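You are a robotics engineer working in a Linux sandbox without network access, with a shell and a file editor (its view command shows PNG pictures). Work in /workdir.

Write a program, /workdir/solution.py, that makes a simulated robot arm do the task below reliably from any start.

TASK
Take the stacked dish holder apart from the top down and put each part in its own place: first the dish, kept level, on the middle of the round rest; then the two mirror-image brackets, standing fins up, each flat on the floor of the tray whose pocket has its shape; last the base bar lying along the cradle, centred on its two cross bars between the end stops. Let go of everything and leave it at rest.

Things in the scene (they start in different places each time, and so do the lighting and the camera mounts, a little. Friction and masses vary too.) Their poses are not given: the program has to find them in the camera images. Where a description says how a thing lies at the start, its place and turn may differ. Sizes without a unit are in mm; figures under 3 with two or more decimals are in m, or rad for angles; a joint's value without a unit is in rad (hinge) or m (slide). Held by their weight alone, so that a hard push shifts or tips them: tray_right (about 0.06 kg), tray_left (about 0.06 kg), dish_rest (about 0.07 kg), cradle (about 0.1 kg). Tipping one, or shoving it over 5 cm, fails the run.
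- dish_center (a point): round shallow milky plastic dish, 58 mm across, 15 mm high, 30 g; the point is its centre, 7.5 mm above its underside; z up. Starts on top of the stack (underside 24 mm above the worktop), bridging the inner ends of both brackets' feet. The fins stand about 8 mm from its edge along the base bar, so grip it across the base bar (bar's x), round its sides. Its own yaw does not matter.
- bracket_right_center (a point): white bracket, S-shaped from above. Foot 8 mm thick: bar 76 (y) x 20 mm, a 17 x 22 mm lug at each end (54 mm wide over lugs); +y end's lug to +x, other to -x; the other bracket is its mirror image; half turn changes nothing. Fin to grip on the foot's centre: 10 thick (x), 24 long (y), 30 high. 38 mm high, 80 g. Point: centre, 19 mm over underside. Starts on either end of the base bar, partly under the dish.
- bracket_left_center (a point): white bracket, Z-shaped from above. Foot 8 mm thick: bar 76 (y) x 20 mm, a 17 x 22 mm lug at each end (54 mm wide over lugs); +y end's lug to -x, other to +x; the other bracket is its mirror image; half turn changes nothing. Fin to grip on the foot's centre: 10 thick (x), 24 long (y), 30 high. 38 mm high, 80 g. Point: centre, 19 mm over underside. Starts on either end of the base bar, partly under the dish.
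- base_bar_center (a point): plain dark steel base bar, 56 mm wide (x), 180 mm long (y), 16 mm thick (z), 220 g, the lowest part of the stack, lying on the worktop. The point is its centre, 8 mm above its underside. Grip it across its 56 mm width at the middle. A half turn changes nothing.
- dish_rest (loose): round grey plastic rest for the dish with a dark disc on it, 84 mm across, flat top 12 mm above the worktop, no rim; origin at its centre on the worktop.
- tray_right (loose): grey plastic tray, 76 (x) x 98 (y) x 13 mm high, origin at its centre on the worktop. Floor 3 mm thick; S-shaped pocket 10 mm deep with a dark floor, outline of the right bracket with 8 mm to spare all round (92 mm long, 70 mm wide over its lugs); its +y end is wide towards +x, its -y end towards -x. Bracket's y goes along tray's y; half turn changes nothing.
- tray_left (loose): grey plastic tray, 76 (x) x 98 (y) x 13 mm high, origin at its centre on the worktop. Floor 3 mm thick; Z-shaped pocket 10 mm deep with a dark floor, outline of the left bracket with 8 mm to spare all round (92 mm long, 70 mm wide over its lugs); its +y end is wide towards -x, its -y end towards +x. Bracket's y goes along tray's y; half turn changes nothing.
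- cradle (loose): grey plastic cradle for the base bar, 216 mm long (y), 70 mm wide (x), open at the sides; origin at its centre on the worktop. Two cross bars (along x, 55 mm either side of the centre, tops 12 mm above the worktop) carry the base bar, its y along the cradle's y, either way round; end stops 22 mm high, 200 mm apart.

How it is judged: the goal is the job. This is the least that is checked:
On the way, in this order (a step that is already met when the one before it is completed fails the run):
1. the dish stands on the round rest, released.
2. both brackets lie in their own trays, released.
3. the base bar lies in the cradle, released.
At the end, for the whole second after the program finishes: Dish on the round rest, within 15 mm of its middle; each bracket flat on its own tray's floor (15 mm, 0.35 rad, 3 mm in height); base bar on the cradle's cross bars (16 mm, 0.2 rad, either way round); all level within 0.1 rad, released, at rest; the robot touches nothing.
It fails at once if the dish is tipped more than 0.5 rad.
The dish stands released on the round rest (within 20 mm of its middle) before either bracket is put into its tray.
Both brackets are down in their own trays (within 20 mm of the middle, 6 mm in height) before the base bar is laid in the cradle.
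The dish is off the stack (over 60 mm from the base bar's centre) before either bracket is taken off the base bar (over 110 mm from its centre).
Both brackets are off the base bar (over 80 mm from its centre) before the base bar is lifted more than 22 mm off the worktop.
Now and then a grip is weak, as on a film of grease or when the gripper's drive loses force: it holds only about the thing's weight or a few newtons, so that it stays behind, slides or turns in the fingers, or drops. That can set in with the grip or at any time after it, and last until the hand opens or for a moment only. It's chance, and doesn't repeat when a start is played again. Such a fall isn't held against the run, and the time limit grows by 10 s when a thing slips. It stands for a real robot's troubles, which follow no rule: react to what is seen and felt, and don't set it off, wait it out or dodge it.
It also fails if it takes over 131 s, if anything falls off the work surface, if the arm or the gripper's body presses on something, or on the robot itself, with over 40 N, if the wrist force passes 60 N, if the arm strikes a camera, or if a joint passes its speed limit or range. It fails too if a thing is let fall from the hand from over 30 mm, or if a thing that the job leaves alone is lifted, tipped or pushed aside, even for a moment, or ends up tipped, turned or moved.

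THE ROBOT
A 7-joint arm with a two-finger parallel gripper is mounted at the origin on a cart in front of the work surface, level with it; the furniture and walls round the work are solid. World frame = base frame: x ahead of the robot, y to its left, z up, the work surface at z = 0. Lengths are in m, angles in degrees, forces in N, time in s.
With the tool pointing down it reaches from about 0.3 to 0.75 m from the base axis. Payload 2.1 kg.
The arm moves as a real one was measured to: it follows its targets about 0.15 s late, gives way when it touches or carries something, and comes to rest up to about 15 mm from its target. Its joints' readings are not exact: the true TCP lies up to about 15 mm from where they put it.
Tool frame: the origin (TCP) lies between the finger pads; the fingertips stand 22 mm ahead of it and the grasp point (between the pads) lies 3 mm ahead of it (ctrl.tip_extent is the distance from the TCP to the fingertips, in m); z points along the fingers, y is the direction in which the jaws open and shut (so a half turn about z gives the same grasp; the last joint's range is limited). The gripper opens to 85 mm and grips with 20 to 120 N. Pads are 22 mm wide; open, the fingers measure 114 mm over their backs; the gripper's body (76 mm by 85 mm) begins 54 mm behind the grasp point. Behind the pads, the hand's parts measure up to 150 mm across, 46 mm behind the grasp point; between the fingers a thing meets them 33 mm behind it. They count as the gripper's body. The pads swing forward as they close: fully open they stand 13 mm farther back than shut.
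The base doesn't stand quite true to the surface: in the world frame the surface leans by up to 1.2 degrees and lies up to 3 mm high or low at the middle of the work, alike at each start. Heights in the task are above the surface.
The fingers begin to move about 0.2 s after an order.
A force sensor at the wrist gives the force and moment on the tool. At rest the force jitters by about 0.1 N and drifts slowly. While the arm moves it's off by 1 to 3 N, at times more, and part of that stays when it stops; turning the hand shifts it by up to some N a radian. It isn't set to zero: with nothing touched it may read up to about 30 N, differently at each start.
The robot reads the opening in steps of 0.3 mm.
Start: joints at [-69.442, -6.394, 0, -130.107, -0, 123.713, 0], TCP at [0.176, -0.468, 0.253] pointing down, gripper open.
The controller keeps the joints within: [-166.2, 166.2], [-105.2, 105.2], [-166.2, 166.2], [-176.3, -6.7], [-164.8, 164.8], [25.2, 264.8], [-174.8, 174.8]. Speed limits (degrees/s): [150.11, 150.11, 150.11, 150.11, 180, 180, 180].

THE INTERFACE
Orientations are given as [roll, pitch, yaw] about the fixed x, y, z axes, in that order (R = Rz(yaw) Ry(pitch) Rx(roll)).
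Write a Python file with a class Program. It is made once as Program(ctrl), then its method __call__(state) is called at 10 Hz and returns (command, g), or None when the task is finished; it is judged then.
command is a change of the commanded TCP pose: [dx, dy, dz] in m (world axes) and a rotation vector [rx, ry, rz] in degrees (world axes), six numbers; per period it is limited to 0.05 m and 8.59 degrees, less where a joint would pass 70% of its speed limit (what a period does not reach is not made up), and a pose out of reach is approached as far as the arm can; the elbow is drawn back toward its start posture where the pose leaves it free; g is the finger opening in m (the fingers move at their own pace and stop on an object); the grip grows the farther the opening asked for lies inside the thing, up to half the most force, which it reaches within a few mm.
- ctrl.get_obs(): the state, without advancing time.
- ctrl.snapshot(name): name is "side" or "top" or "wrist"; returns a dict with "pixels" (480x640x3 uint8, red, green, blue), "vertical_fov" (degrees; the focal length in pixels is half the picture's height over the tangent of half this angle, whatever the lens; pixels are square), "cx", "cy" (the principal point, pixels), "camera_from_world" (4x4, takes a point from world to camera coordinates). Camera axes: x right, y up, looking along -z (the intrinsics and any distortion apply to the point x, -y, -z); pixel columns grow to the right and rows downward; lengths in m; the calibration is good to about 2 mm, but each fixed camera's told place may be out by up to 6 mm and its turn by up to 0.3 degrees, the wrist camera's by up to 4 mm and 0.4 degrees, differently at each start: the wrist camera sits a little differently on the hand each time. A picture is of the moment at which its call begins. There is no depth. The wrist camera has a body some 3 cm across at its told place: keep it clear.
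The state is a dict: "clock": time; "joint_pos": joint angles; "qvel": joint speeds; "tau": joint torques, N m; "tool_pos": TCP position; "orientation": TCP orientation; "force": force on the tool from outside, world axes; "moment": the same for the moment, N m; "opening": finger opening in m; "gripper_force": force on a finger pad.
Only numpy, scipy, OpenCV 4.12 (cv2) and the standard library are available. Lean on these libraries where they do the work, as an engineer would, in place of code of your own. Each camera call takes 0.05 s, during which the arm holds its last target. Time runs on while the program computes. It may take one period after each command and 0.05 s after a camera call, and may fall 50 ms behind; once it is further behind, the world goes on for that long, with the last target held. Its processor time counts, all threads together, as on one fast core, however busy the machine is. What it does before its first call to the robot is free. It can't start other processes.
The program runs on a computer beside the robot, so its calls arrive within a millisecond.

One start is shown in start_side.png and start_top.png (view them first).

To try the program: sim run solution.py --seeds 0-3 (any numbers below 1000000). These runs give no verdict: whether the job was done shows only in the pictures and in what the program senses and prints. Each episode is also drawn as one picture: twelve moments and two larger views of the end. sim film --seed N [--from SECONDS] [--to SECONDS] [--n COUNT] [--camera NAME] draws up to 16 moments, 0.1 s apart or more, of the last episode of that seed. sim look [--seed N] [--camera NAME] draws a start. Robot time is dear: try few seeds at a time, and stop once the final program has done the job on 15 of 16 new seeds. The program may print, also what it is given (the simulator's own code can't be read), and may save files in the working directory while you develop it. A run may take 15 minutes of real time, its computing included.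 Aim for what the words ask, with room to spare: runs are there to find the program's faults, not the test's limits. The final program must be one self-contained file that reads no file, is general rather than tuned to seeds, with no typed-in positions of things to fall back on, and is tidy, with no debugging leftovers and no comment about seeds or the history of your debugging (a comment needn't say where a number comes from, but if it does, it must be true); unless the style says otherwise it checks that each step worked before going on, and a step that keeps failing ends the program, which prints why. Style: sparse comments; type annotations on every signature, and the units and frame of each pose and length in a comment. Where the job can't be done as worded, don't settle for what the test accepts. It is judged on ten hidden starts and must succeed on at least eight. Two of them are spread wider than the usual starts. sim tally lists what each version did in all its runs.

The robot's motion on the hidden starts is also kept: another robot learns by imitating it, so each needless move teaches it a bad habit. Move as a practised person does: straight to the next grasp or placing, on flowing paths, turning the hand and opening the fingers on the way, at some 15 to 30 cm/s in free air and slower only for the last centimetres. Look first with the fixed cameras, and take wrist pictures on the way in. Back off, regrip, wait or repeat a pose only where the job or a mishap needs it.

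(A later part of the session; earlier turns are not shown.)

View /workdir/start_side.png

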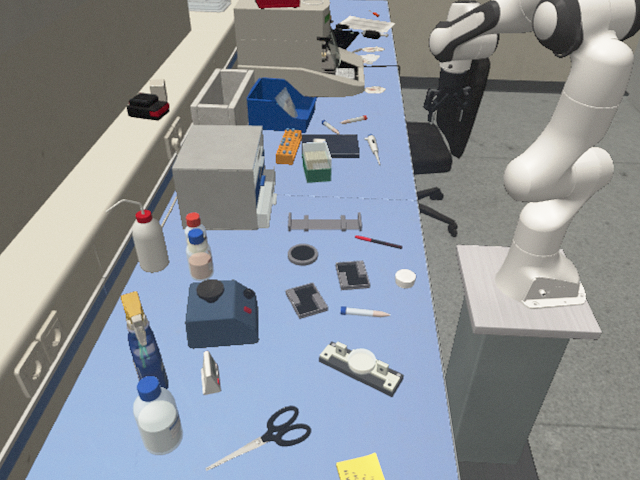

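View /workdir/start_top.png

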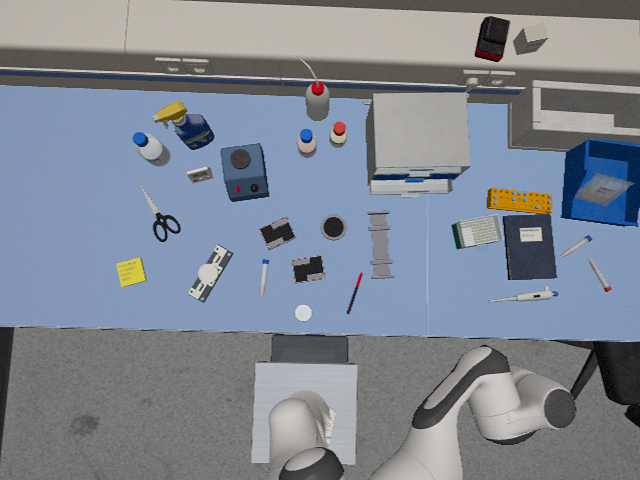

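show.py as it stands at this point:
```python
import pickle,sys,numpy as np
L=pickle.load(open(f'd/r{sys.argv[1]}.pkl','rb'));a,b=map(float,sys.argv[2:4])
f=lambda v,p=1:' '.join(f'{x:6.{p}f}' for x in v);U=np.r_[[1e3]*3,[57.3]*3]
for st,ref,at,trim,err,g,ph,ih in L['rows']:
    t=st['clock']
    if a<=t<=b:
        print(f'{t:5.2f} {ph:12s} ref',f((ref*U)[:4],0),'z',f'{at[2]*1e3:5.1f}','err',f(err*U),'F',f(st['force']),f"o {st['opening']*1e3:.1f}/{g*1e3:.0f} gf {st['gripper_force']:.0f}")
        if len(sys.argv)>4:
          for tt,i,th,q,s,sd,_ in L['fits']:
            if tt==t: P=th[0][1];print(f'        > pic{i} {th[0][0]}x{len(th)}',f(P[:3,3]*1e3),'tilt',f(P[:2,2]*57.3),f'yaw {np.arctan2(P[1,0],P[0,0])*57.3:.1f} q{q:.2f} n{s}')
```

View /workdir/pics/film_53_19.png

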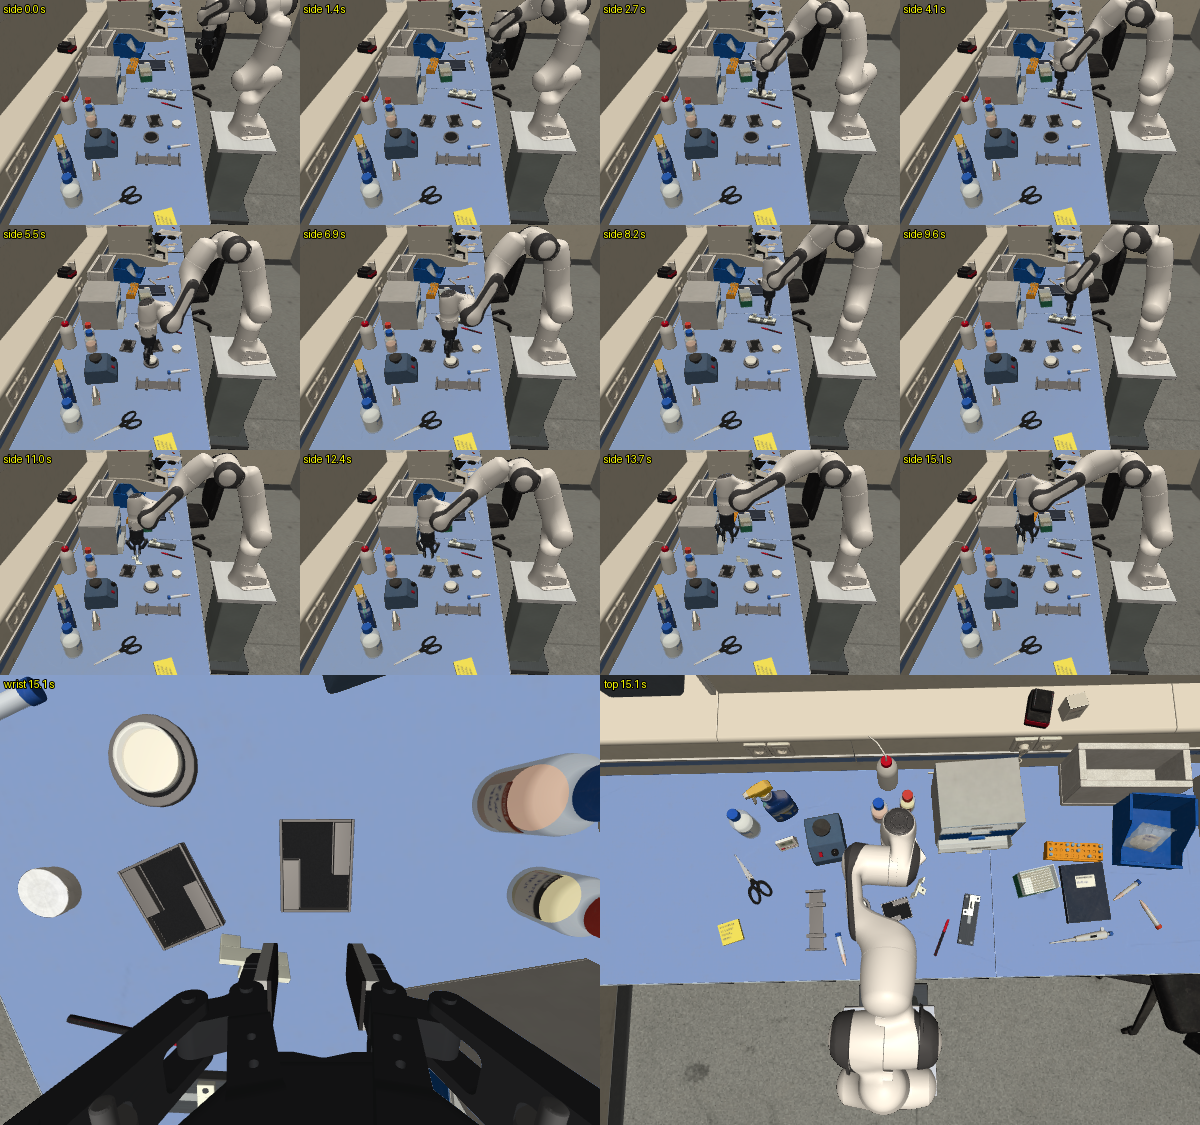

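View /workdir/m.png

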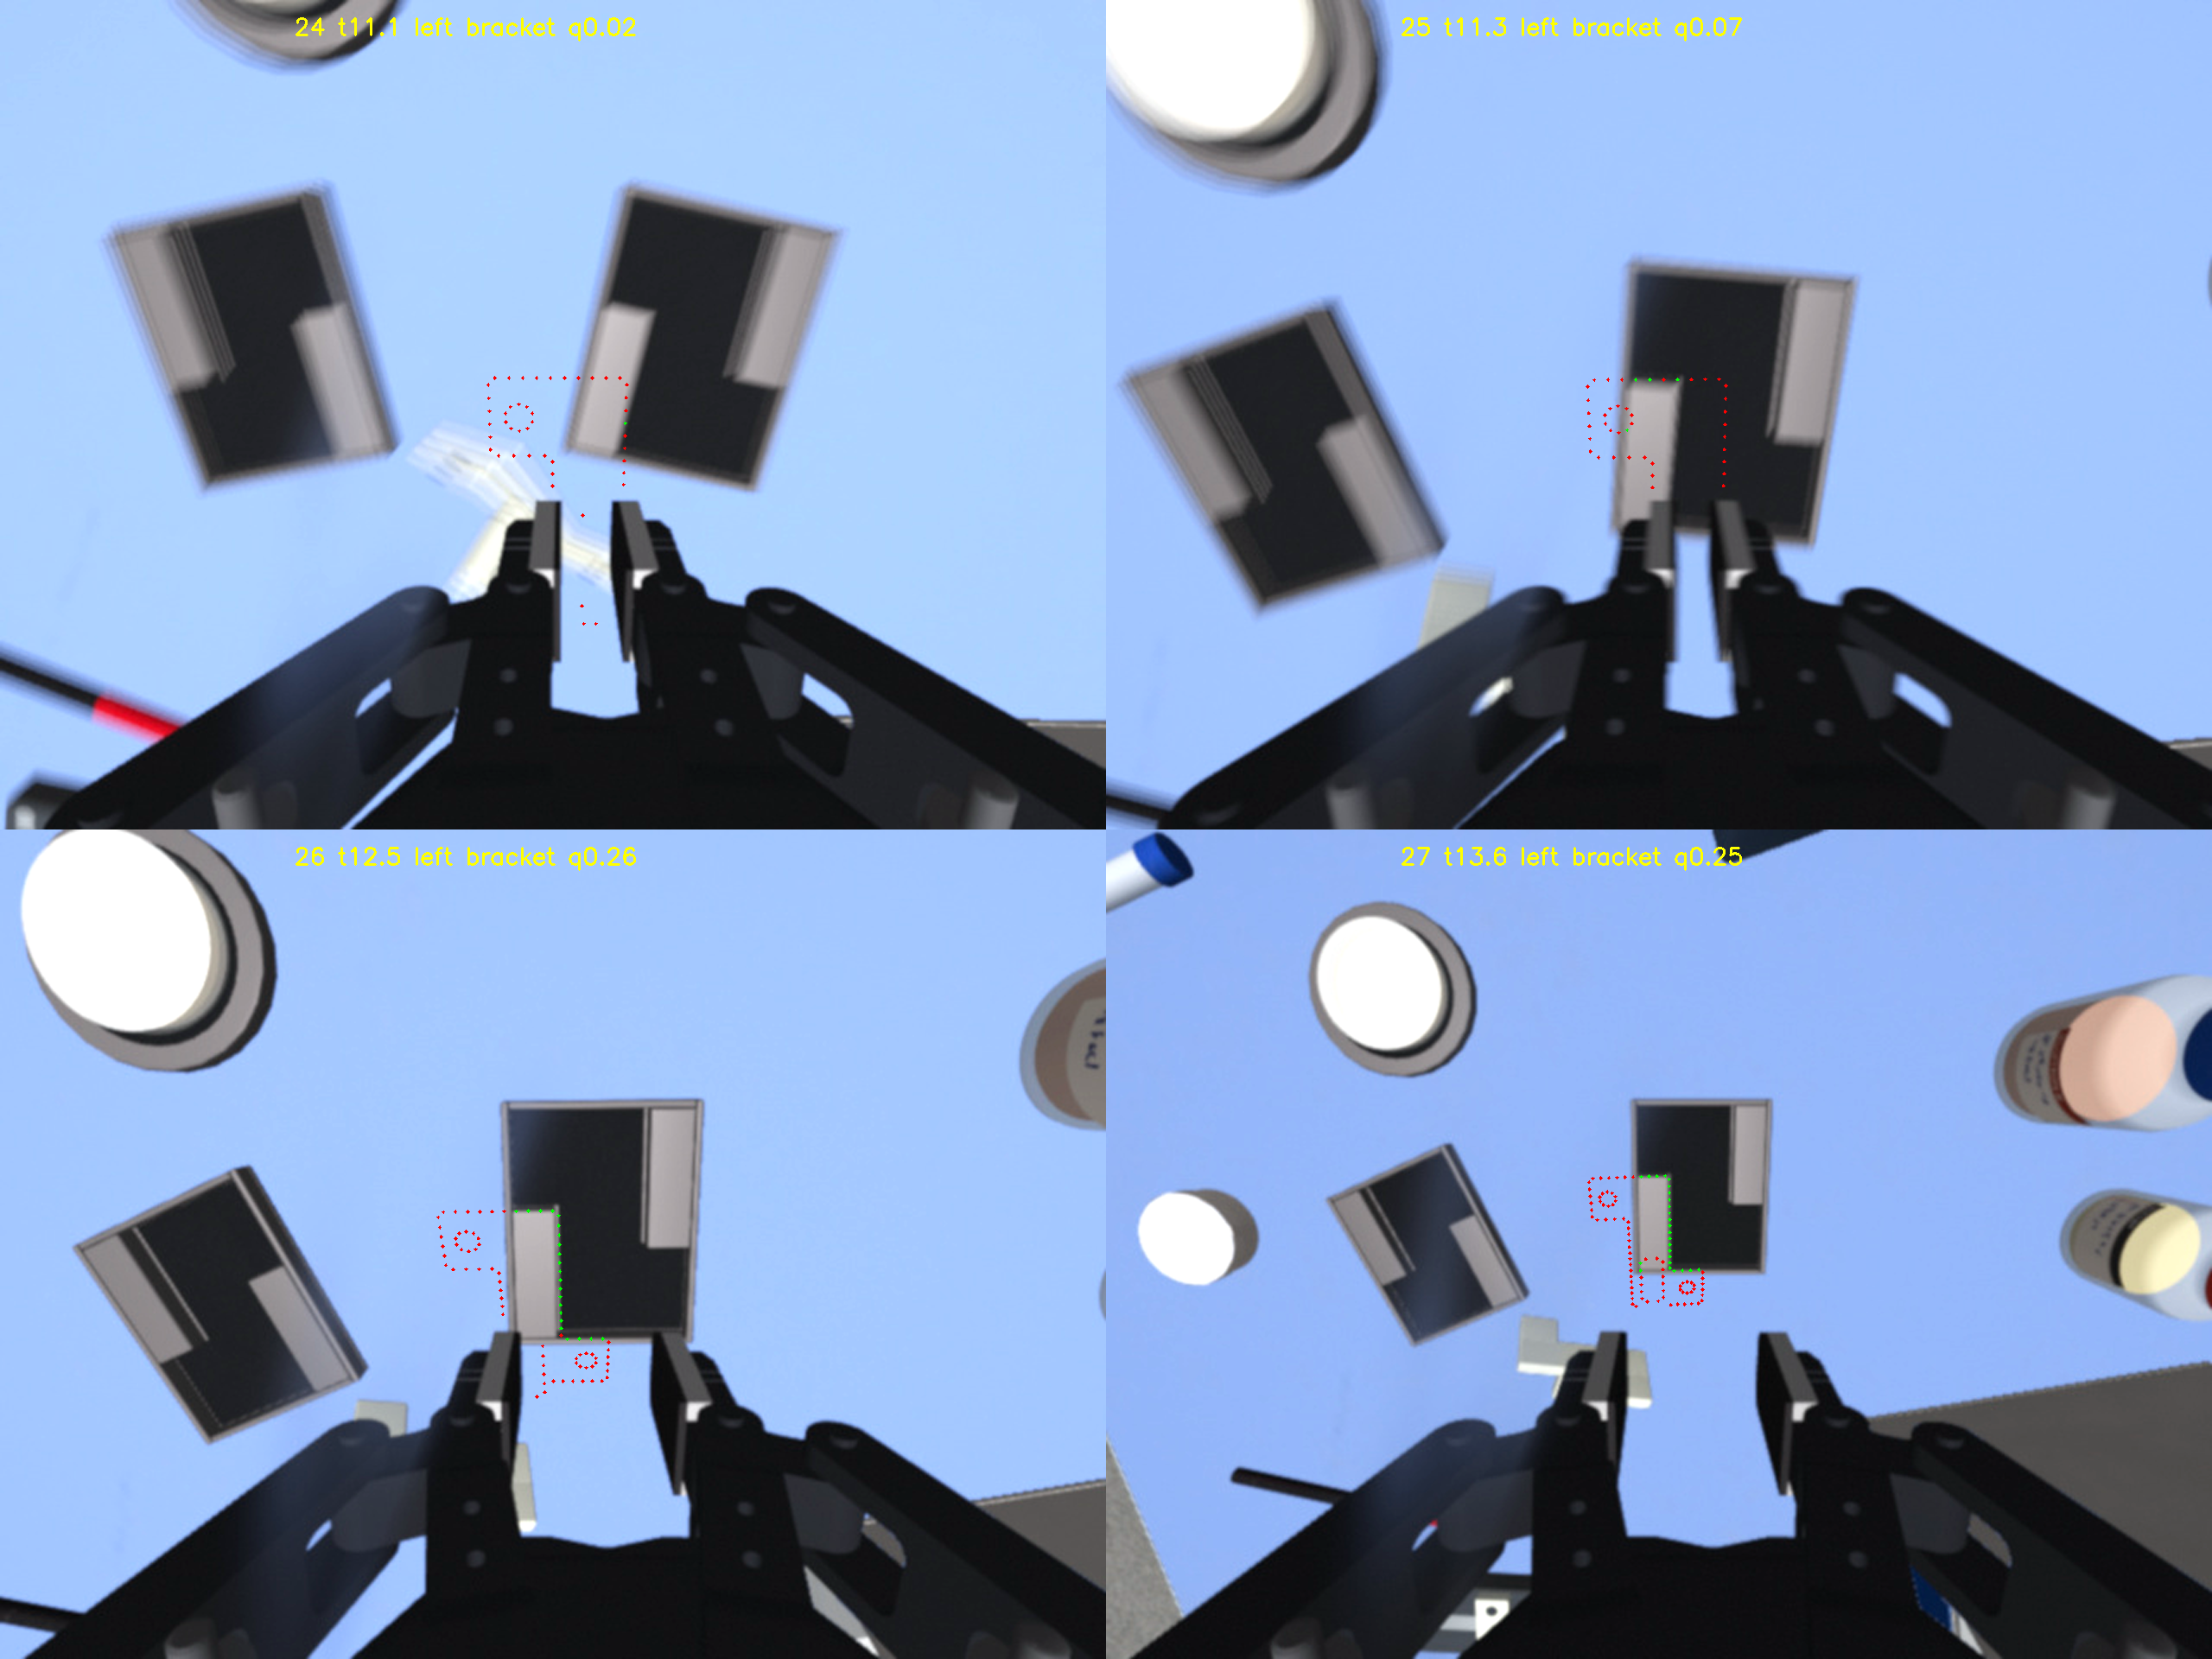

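```bash
cd /workdir && python3 show.py 20 3.4 9.6 f | cut -c1-150
```

View /workdir/pics/film_53_20.png

```text
 3.48 place/carry  ref    483   -299     57   -138 z  53.9 err   -0.5    0.5   -2.8   -0.1    0.1   -0.0 F    7.3   -1.8    2.1 o 56.3/50 gf 64
 3.58 place/carry  ref    483   -299     69   -138 z  53.2 err   -0.0    0.5   -2.1   -0.1    0.1   -0.2 F    7.0   -1.9    0.3 o 56.3/50 gf 64
 3.68 place/carry  ref    483   -299     82   -138 z  54.3 err   -0.4    0.6   -1.6   -0.1    0.2   -0.1 F    7.2   -1.5   -0.1 o 56.3/50 gf 64
 3.78 place/carry  ref    484   -294     91   -138 z  60.2 err   -0.8    0.9   -0.0    0.1    0.2   -0.0 F    7.5   -1.3    0.7 o 56.3/50 gf 64
 3.88 place/carry  ref    488   -284     96   -138 z  71.0 err   -1.0    1.2    1.4    0.3    0.1    0.0 F    7.0   -2.4    0.8 o 56.3/50 gf 64
 3.98 place/carry  ref    497   -256     96   -138 z  82.5 err   -1.5    0.5    1.9    0.3    0.1    0.0 F    7.5   -2.4    1.6 o 61.0/50 gf 0
        > pic7 dishx1  486.0 -296.9   58.5 tilt    0.8    1.0 yaw -48.4 q0.09 n3
        > pic7 dishx1  483.7 -299.7   46.7 tilt    7.6    6.9 yaw -48.4 q0.38 n15
        > pic7 dishx1  482.6 -301.0   45.4 tilt   11.2   10.0 yaw -48.4 q0.36 n14
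        > pic7 dishx1  484.8 -299.1   34.9 tilt   -1.0   -1.1 yaw -48.4 q0.77 n33
        > pic7 dishx1  482.2 -301.2   55.0 tilt   21.1   18.9 yaw -48.4 q0.33 n13
        > pic7 dishx1  486.8 -296.4   40.1 tilt   -4.6   -3.9 yaw -48.4 q0.60 n25
 4.13 place/carry  ref    505   -232     96   -138 z  93.7 err   -1.5   -0.1    1.0   -0.2    0.0    0.1 F    7.1   -3.2    1.1 o 55.3/50 gf 0
 4.23 find_again/brake ref    510   -218     96   -138 z  95.9 err   -0.6    1.5    0.0   -0.1   -0.0    0.2 F    7.4   -4.2    0.8 o 50.2/76 gf 0
 4.33 find_again/brake ref    512   -212     96   -138 z  96.4 err   -1.7   -2.7   -0.3   -0.2   -0.1    0.2 F    7.3   -1.3   -0.1 o 49.8/76 gf 0
 4.43 find_again/glide ref    510   -217    102   -138 z  96.5 err   -1.0   -2.0   -0.5   -0.2    0.0    0.2 F    8.2    0.4    0.5 o 49.8/76 gf 0
 4.53 find_again/glide ref    507   -228    114   -138 z  96.2 err   -0.3   -0.9   -0.1   -0.1    0.0    0.3 F    8.3    1.4    1.1 o 63.1/76 gf 0
 4.63 find_again/glide ref    502   -244    122   -138 z  97.8 err    0.9    1.2   -0.3   -0.2    0.0    0.2 F    7.8   -0.2   -0.5 o 75.6/76 gf 0
 4.73 find_again/glide ref    496   -263    126   -138 z 105.4 err    1.3    2.1   -0.3    0.1    0.4   -0.1 F    8.0   -0.8    0.4 o 75.9/76 gf 0
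 4.83 find_again/glide ref    492   -276    126   -138 z 115.5 err    0.8    1.8    0.6    0.3    0.5   -0.2 F    7.5   -0.7    2.0 o 75.9/76 gf 0
 4.93 find_again/glide ref    490   -284    126   -138 z 122.4 err    0.5    0.7    0.9    0.3    0.5   -0.3 F    7.1   -1.5    2.2 o 75.9/76 gf 0
 5.03 find_again/glide ref    489   -287    126   -138 z 125.4 err   -0.2   -0.7    0.8    0.3    0.4   -0.1 F    7.0   -2.1    1.4 o 75.9/76 gf 0
 5.13 find_again   ref    489   -287    126   -138 z 127.0 err    0.3   -1.0   -0.7    0.2    0.3    0.1 F    7.1   -2.1    1.0 o 75.9/76 gf 0
 5.23 find_again   ref    489   -287    126   -138 z 127.8 err    0.5   -0.5   -1.5    0.2    0.3    0.2 F    6.5   -2.3    2.0 o 75.9/76 gf 0
 5.33 pick         ref    486   -299    113   -138 z 127.6 err    0.5    0.1   -1.3    0.1    0.3    0.2 F    7.0   -2.3    1.5 o 75.9/76 gf 0
        > pic8 dishx1  484.7 -302.0   32.4 tilt    2.5   -2.1 yaw -48.0 q0.82 n40
        > pic8 dishx1  484.1 -303.3   30.0 tilt    3.1    0.1 yaw -48.0 q0.84 n41
        > pic8 dishx1  483.8 -304.6   27.7 tilt    2.8    2.6 yaw -0.1 q0.80 n39
        > pic8 dishx1  483.5 -303.4   30.6 tilt    5.4    0.4 yaw -0.1 q0.80 n39
        > pic8 dishx1  483.6 -303.0   30.9 tilt    5.3   -0.5 yaw 0.0 q0.82 n40
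        > pic8 dishx1  483.6 -303.1   31.1 tilt    5.6   -0.3 yaw 0.0 q0.80 n39
        > pic8 dishx1  482.6 -304.9   27.6 tilt    6.6    3.2 yaw -0.2 q0.78 n38
        > pic8 dishx1  483.4 -303.5   30.4 tilt    5.9    0.6 yaw -0.1 q0.82 n40
        > pic8 dishx1  484.6 -303.8   29.0 tilt    0.8    1.2 yaw 0.0 q0.80 n39
        > pic8 dishx1  483.6 -303.2   30.9 tilt    5.2   -0.1 yaw -0.0 q0.82 n40
 5.48 pick         ref    485   -303     91   -138 z 126.0 err    0.4    0.2    0.3    0.1    0.2    0.1 F    6.6   -1.5    1.8 o 75.9/76 gf 0
        > pic9 barx1  484.0 -302.1    7.3 tilt    0.9    1.0 yaw -48.1 q0.81 n88
        > pic9 right bracketx1  522.0 -269.2   22.1 tilt    0.9    1.0 yaw -47.8 q0.85 n69
        > pic9 left bracketx1  445.7 -336.3   24.4 tilt    0.9    0.9 yaw -48.1 q0.85 n58
        > pic9 dishx1  484.2 -303.1   30.9 tilt    3.1    0.1 yaw -48.1 q0.87 n41
 5.63 pick         ref    485   -303     74   -138 z 117.4 err   -0.3   -2.4   -2.4    0.4   -0.3    0.4 F    7.0   -1.8    2.8 o 75.9/76 gf 0
        > pic10 barx1  483.9 -301.9    7.4 tilt    0.9    1.0 yaw -48.1 q0.82 n88
        > pic10 right bracketx1  521.8 -269.0   22.1 tilt    0.9    1.0 yaw -47.7 q0.88 n75
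        > pic10 left bracketx1  445.7 -336.1   24.5 tilt    0.9    0.9 yaw -48.2 q0.83 n57
        > pic10 dishx1  484.0 -302.8   31.0 tilt    3.2    0.1 yaw -48.1 q0.87 n41
 5.78 pick         ref    485   -303     61   -138 z  95.1 err    0.6    0.8   -0.5    0.4   -0.5   -0.0 F    6.8   -2.5    2.0 o 75.9/76 gf 0
        > pic11 barx1  484.1 -301.6    7.1 tilt    0.9    1.0 yaw -48.1 q0.83 n86
        > pic11 right bracketx1  521.8 -268.6   21.8 tilt    0.9    1.0 yaw -47.7 q0.82 n73
        > pic11 left bracketx1  445.6 -335.8   24.2 tilt    0.9    0.9 yaw -47.9 q0.83 n60
        > pic11 dishx1  484.1 -302.5   30.7 tilt    3.2    0.1 yaw -48.2 q0.85 n40
 5.93 pick         ref    485   -302     54   -138 z  73.8 err    0.7    0.5    2.9   -0.1   -0.5   -0.3 F    7.2   -2.1   -0.2 o 75.9/76 gf 0
        > pic12 barx1  484.5 -301.1    6.7 tilt    0.9    1.0 yaw -48.1 q0.90 n72
        > pic12 right bracketx1  522.2 -268.1   21.4 tilt    0.9    1.0 yaw -47.8 q0.79 n70
        > pic12 left bracketx1  445.4 -335.8   23.8 tilt    0.9    1.0 yaw -48.0 q0.83 n29
        > pic12 dishx1  484.5 -302.1   30.3 tilt    3.2    0.1 yaw -48.1 q0.89 n42
 6.08 pick         ref    486   -302     51   -138 z  61.8 err   -0.8   -0.5    1.8   -0.3   -0.4   -0.2 F    7.0   -1.3    0.6 o 75.9/76 gf 0
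 6.18 pick         ref    486   -302     51   -138 z  56.8 err   -1.3   -0.7    0.7   -0.3   -0.3   -0.1 F    7.3   -1.8    1.5 o 75.9/50 gf 0
 6.28 pick         ref    486   -302     51   -138 z  53.5 err   -1.0   -0.4   -0.5   -0.3   -0.3   -0.0 F    6.9   -1.2    1.1 o 75.9/50 gf 0
 6.38 pick         ref    486   -302     51   -138 z  52.6 err   -0.3    0.0   -1.4   -0.2   -0.3   -0.0 F    6.8   -1.8    1.1 o 75.9/50 gf 0
 6.48 pick         ref    486   -302     51   -138 z  52.4 err    0.2    0.2   -1.2   -0.2   -0.3   -0.1 F    7.0   -1.9    1.1 o 63.1/50 gf 0
 6.58 place/carry  ref    486   -302     57   -138 z  54.4 err   -0.9    0.7   -3.2   -0.2   -0.1    0.1 F    7.0   -2.6    1.4 o 56.3/50 gf 63
 6.68 place/carry  ref    486   -302     69   -138 z  53.7 err   -0.5    0.2   -2.5   -0.2   -0.2    0.0 F    7.0   -1.5    0.1 o 56.3/50 gf 63
 6.78 place/carry  ref    486   -302     82   -138 z  54.5 err   -0.6    0.3   -1.8   -0.2   -0.1    0.1 F    7.0   -1.4   -0.4 o 56.3/50 gf 63
 6.88 place/carry  ref    487   -297     91   -138 z  60.3 err   -0.7    0.7   -0.1   -0.2   -0.1    0.1 F    7.0   -1.9    0.1 o 56.3/50 gf 63
 6.98 place/carry  ref    491   -286     96   -138 z  71.2 err   -0.6    1.2    1.3   -0.2    0.0    0.0 F    6.5   -2.4    1.3 o 56.3/50 gf 63
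 7.08 place/carry  ref    499   -259     96   -138 z  82.8 err   -0.8    1.0    1.8   -0.2    0.1   -0.0 F    6.5   -2.5    1.1 o 56.3/50 gf 63
        > pic13 dishx1  485.9 -301.3   58.7 tilt    3.3    0.3 yaw -48.1 q0.69 n22
        > pic13 dishx1  486.0 -301.4   59.3 tilt    3.3    1.0 yaw -48.0 q0.75 n24
        > pic13 dishx1  485.3 -301.9   58.4 tilt    4.6    1.9 yaw -48.1 q0.74 n23
        > pic13 dishx1  486.5 -300.9   60.2 tilt    2.5    0.3 yaw -48.0 q0.75 n24
        > pic13 dishx1  482.6 -304.7   67.5 tilt   21.6   17.3 yaw -48.0 q0.83 n20
        > pic13 dishx1  489.2 -298.2   51.6 tilt   -8.1   -9.7 yaw -48.1 q0.69 n24
 7.23 place/carry  ref    506   -236     96   -138 z  93.9 err   -0.3    1.3    1.0   -0.3    0.3   -0.1 F    8.1   -1.8    1.4 o 56.3/50 gf 63
 7.33 place/carry  ref    517   -197     96   -138 z  96.1 err    0.6    1.5    0.2   -0.2    0.1   -0.4 F    6.8   -2.1   -0.1 o 56.3/50 gf 63
        > pic14 dishx1  490.1 -277.0   80.7 tilt   21.0   16.8 yaw -48.0 q0.82 n18
        > pic14 restx1  535.9 -135.3   -0.1 tilt    0.8    1.0 yaw 0.1 q1.00 n74
 7.48 place/carry  ref    527   -166     83   -138 z  97.1 err    2.2    0.3   -0.6   -0.1    0.4   -0.9 F    7.4   -2.5    2.2 o 56.3/50 gf 63
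        > pic15 dishx1  498.6 -244.1   81.4 tilt   18.7   14.8 yaw -48.0 q0.77 n17
        > pic15 restx1  536.9 -135.8    0.5 tilt    0.8    1.0 yaw 0.1 q1.00 n120
 7.63 place/carry  ref    533   -146     63   -138 z  97.6 err    3.0    2.5   -1.1   -0.2    0.5   -1.4 F    8.0   -2.8    0.6 o 56.3/50 gf 63
        > pic16 dishx1  510.2 -207.1   81.6 tilt   13.8   10.3 yaw -47.8 q0.78 n18
        > pic16 restx1  537.7 -135.9    0.7 tilt    0.8    1.0 yaw 0.2 q1.00 n120
 7.78 place/carry  ref    536   -137     48   -138 z  91.3 err    4.1    1.7   -6.1   -0.3    0.2   -1.5 F    6.5   -0.3    2.1 o 56.3/50 gf 63
        > pic17 dishx1  520.6 -172.3   75.2 tilt    8.4    5.9 yaw -47.5 q0.78 n18
        > pic17 restx1  538.7 -135.7    1.2 tilt    0.8    1.0 yaw 0.2 q0.95 n81
 7.93 place/carry  ref    537   -137     45   -138 z  75.0 err    4.9    3.0   -8.3   -0.3    0.3   -1.2 F    5.4   -0.8    1.2 o 56.3/50 gf 63
        > pic18 dishx1  528.1 -150.6   58.9 tilt    4.3    3.2 yaw -47.6 q0.78 n18
        > pic18 restx1  539.7 -135.1    1.3 tilt    0.8    1.0 yaw 0.2 q0.95 n60
 8.08 place/carry  ref    538   -136     45   -138 z  53.2 err    5.8    5.0   -2.5    0.0    0.8   -1.2 F    6.5   -1.3    1.0 o 56.3/50 gf 63
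        > pic19 dishx1  531.5 -142.1   37.2 tilt    2.5    2.1 yaw -47.9 q0.82 n18
        > pic19 restx1  540.5 -134.4    1.1 tilt    0.8    1.0 yaw 0.2 q0.93 n54
 8.23 place/carry  ref    539   -136     45   -138 z  47.3 err    1.8    7.2   -1.4    0.2    0.9   -0.9 F    7.2   -2.3    2.0 o 56.3/50 gf 63
        > pic20 dishx1  537.0 -142.6   31.3 tilt    2.0    1.9 yaw -48.1 q0.82 n18
        > pic20 restx1  540.4 -134.2    0.9 tilt    0.8    1.0 yaw 0.2 q0.94 n49
 8.38 place/carry  ref    539   -136     45   -138 z  48.9 err   -0.7    8.6   -3.6    0.2    1.0   -0.7 F    6.7   -2.0    1.7 o 56.3/50 gf 63
        > pic21 dishx1  540.4 -143.5   32.9 tilt    1.7    1.9 yaw -48.1 q0.82 n18
        > pic21 restx1  540.3 -134.3    0.7 tilt    0.8    1.0 yaw 0.3 q0.91 n43
 8.53 place/carry  ref    539   -136     45   -138 z  47.0 err    0.2    7.2   -1.8    0.2    0.8   -0.9 F    6.9   -2.4    3.0 o 56.3/50 gf 63
        > pic22 dishx1  539.9 -141.6   31.0 tilt    1.8    1.7 yaw -48.1 q0.78 n18
        > pic22 restx1  540.4 -134.3    0.6 tilt    0.8    1.0 yaw 0.3 q0.89 n42
 8.68 place/carry  ref    539   -136     45   -138 z  47.0 err    0.1    6.9   -2.1    0.2    0.7   -0.8 F    6.6   -2.6    3.2 o 56.3/50 gf 63
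        > pic23 dishx1  540.1 -141.1   31.1 tilt    1.7    1.6 yaw -48.0 q0.78 n18
        > pic23 restx1  540.4 -134.3    0.6 tilt    0.8    1.0 yaw 0.4 q0.89 n42
 8.83 place/carry  ref    539   -136     45   -138 z  47.1 err   -0.1    6.0   -2.4    0.2    0.6   -0.7 F    6.5   -2.2    2.8 o 56.3/50 gf 63
        > pic24 dishx1  540.4 -140.2   31.2 tilt    1.6    1.6 yaw -47.9 q0.78 n18
        > pic24 restx1  540.4 -134.3    0.6 tilt    0.8    1.0 yaw 0.4 q0.87 n39
 8.98 place/carry  ref    539   -136     35   -138 z  47.1 err   -0.2    4.9   -2.5    0.1    0.5   -0.6 F    6.6   -2.8    3.1 o 56.3/50 gf 63
        > pic25 dishx1  540.5 -139.1   31.2 tilt    1.5    1.5 yaw -47.9 q0.78 n18
        > pic25 restx1  540.3 -134.4    0.7 tilt    0.8    1.0 yaw 0.5 q0.83 n35
 9.13 place/carry  ref    539   -136     31   -137 z  47.0 err   -0.1    4.4   -2.5    0.1    0.5   -0.5 F    6.5   -2.8    3.8 o 56.3/50 gf 63
        > pic26 dishx1  540.5 -138.6   31.1 tilt    1.4    1.4 yaw -47.8 q0.78 n18
        > pic26 restx1  540.3 -134.4    0.8 tilt    0.8    1.0 yaw 0.5 q0.79 n33
 9.28 place/carry  ref    539   -136     58   -137 z  45.4 err   -1.1    3.7   -8.7    0.1    0.5   -0.2 F    3.4   -1.9   17.5 o 56.3/50 gf 65
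        > pic27 dishx1  542.0 -137.5   29.7 tilt    1.1    1.4 yaw -47.8 q0.78 n18
        > pic27 restx1  540.5 -134.3    0.9 tilt    0.8    1.0 yaw 0.5 q0.77 n30
 9.43 place/carry  ref    539   -136     70   -136 z  45.7 err   -1.6    3.9  -14.3    0.2    0.5    0.1 F    3.5   -1.9   15.6 o 56.3/50 gf 65
 9.53 place/carry  ref    539   -136     79   -134 z  50.2 err   -2.0    4.1   -5.9   -0.2    0.5    0.1 F    7.1   -3.1    0.3 o 56.3/50 gf 63
```

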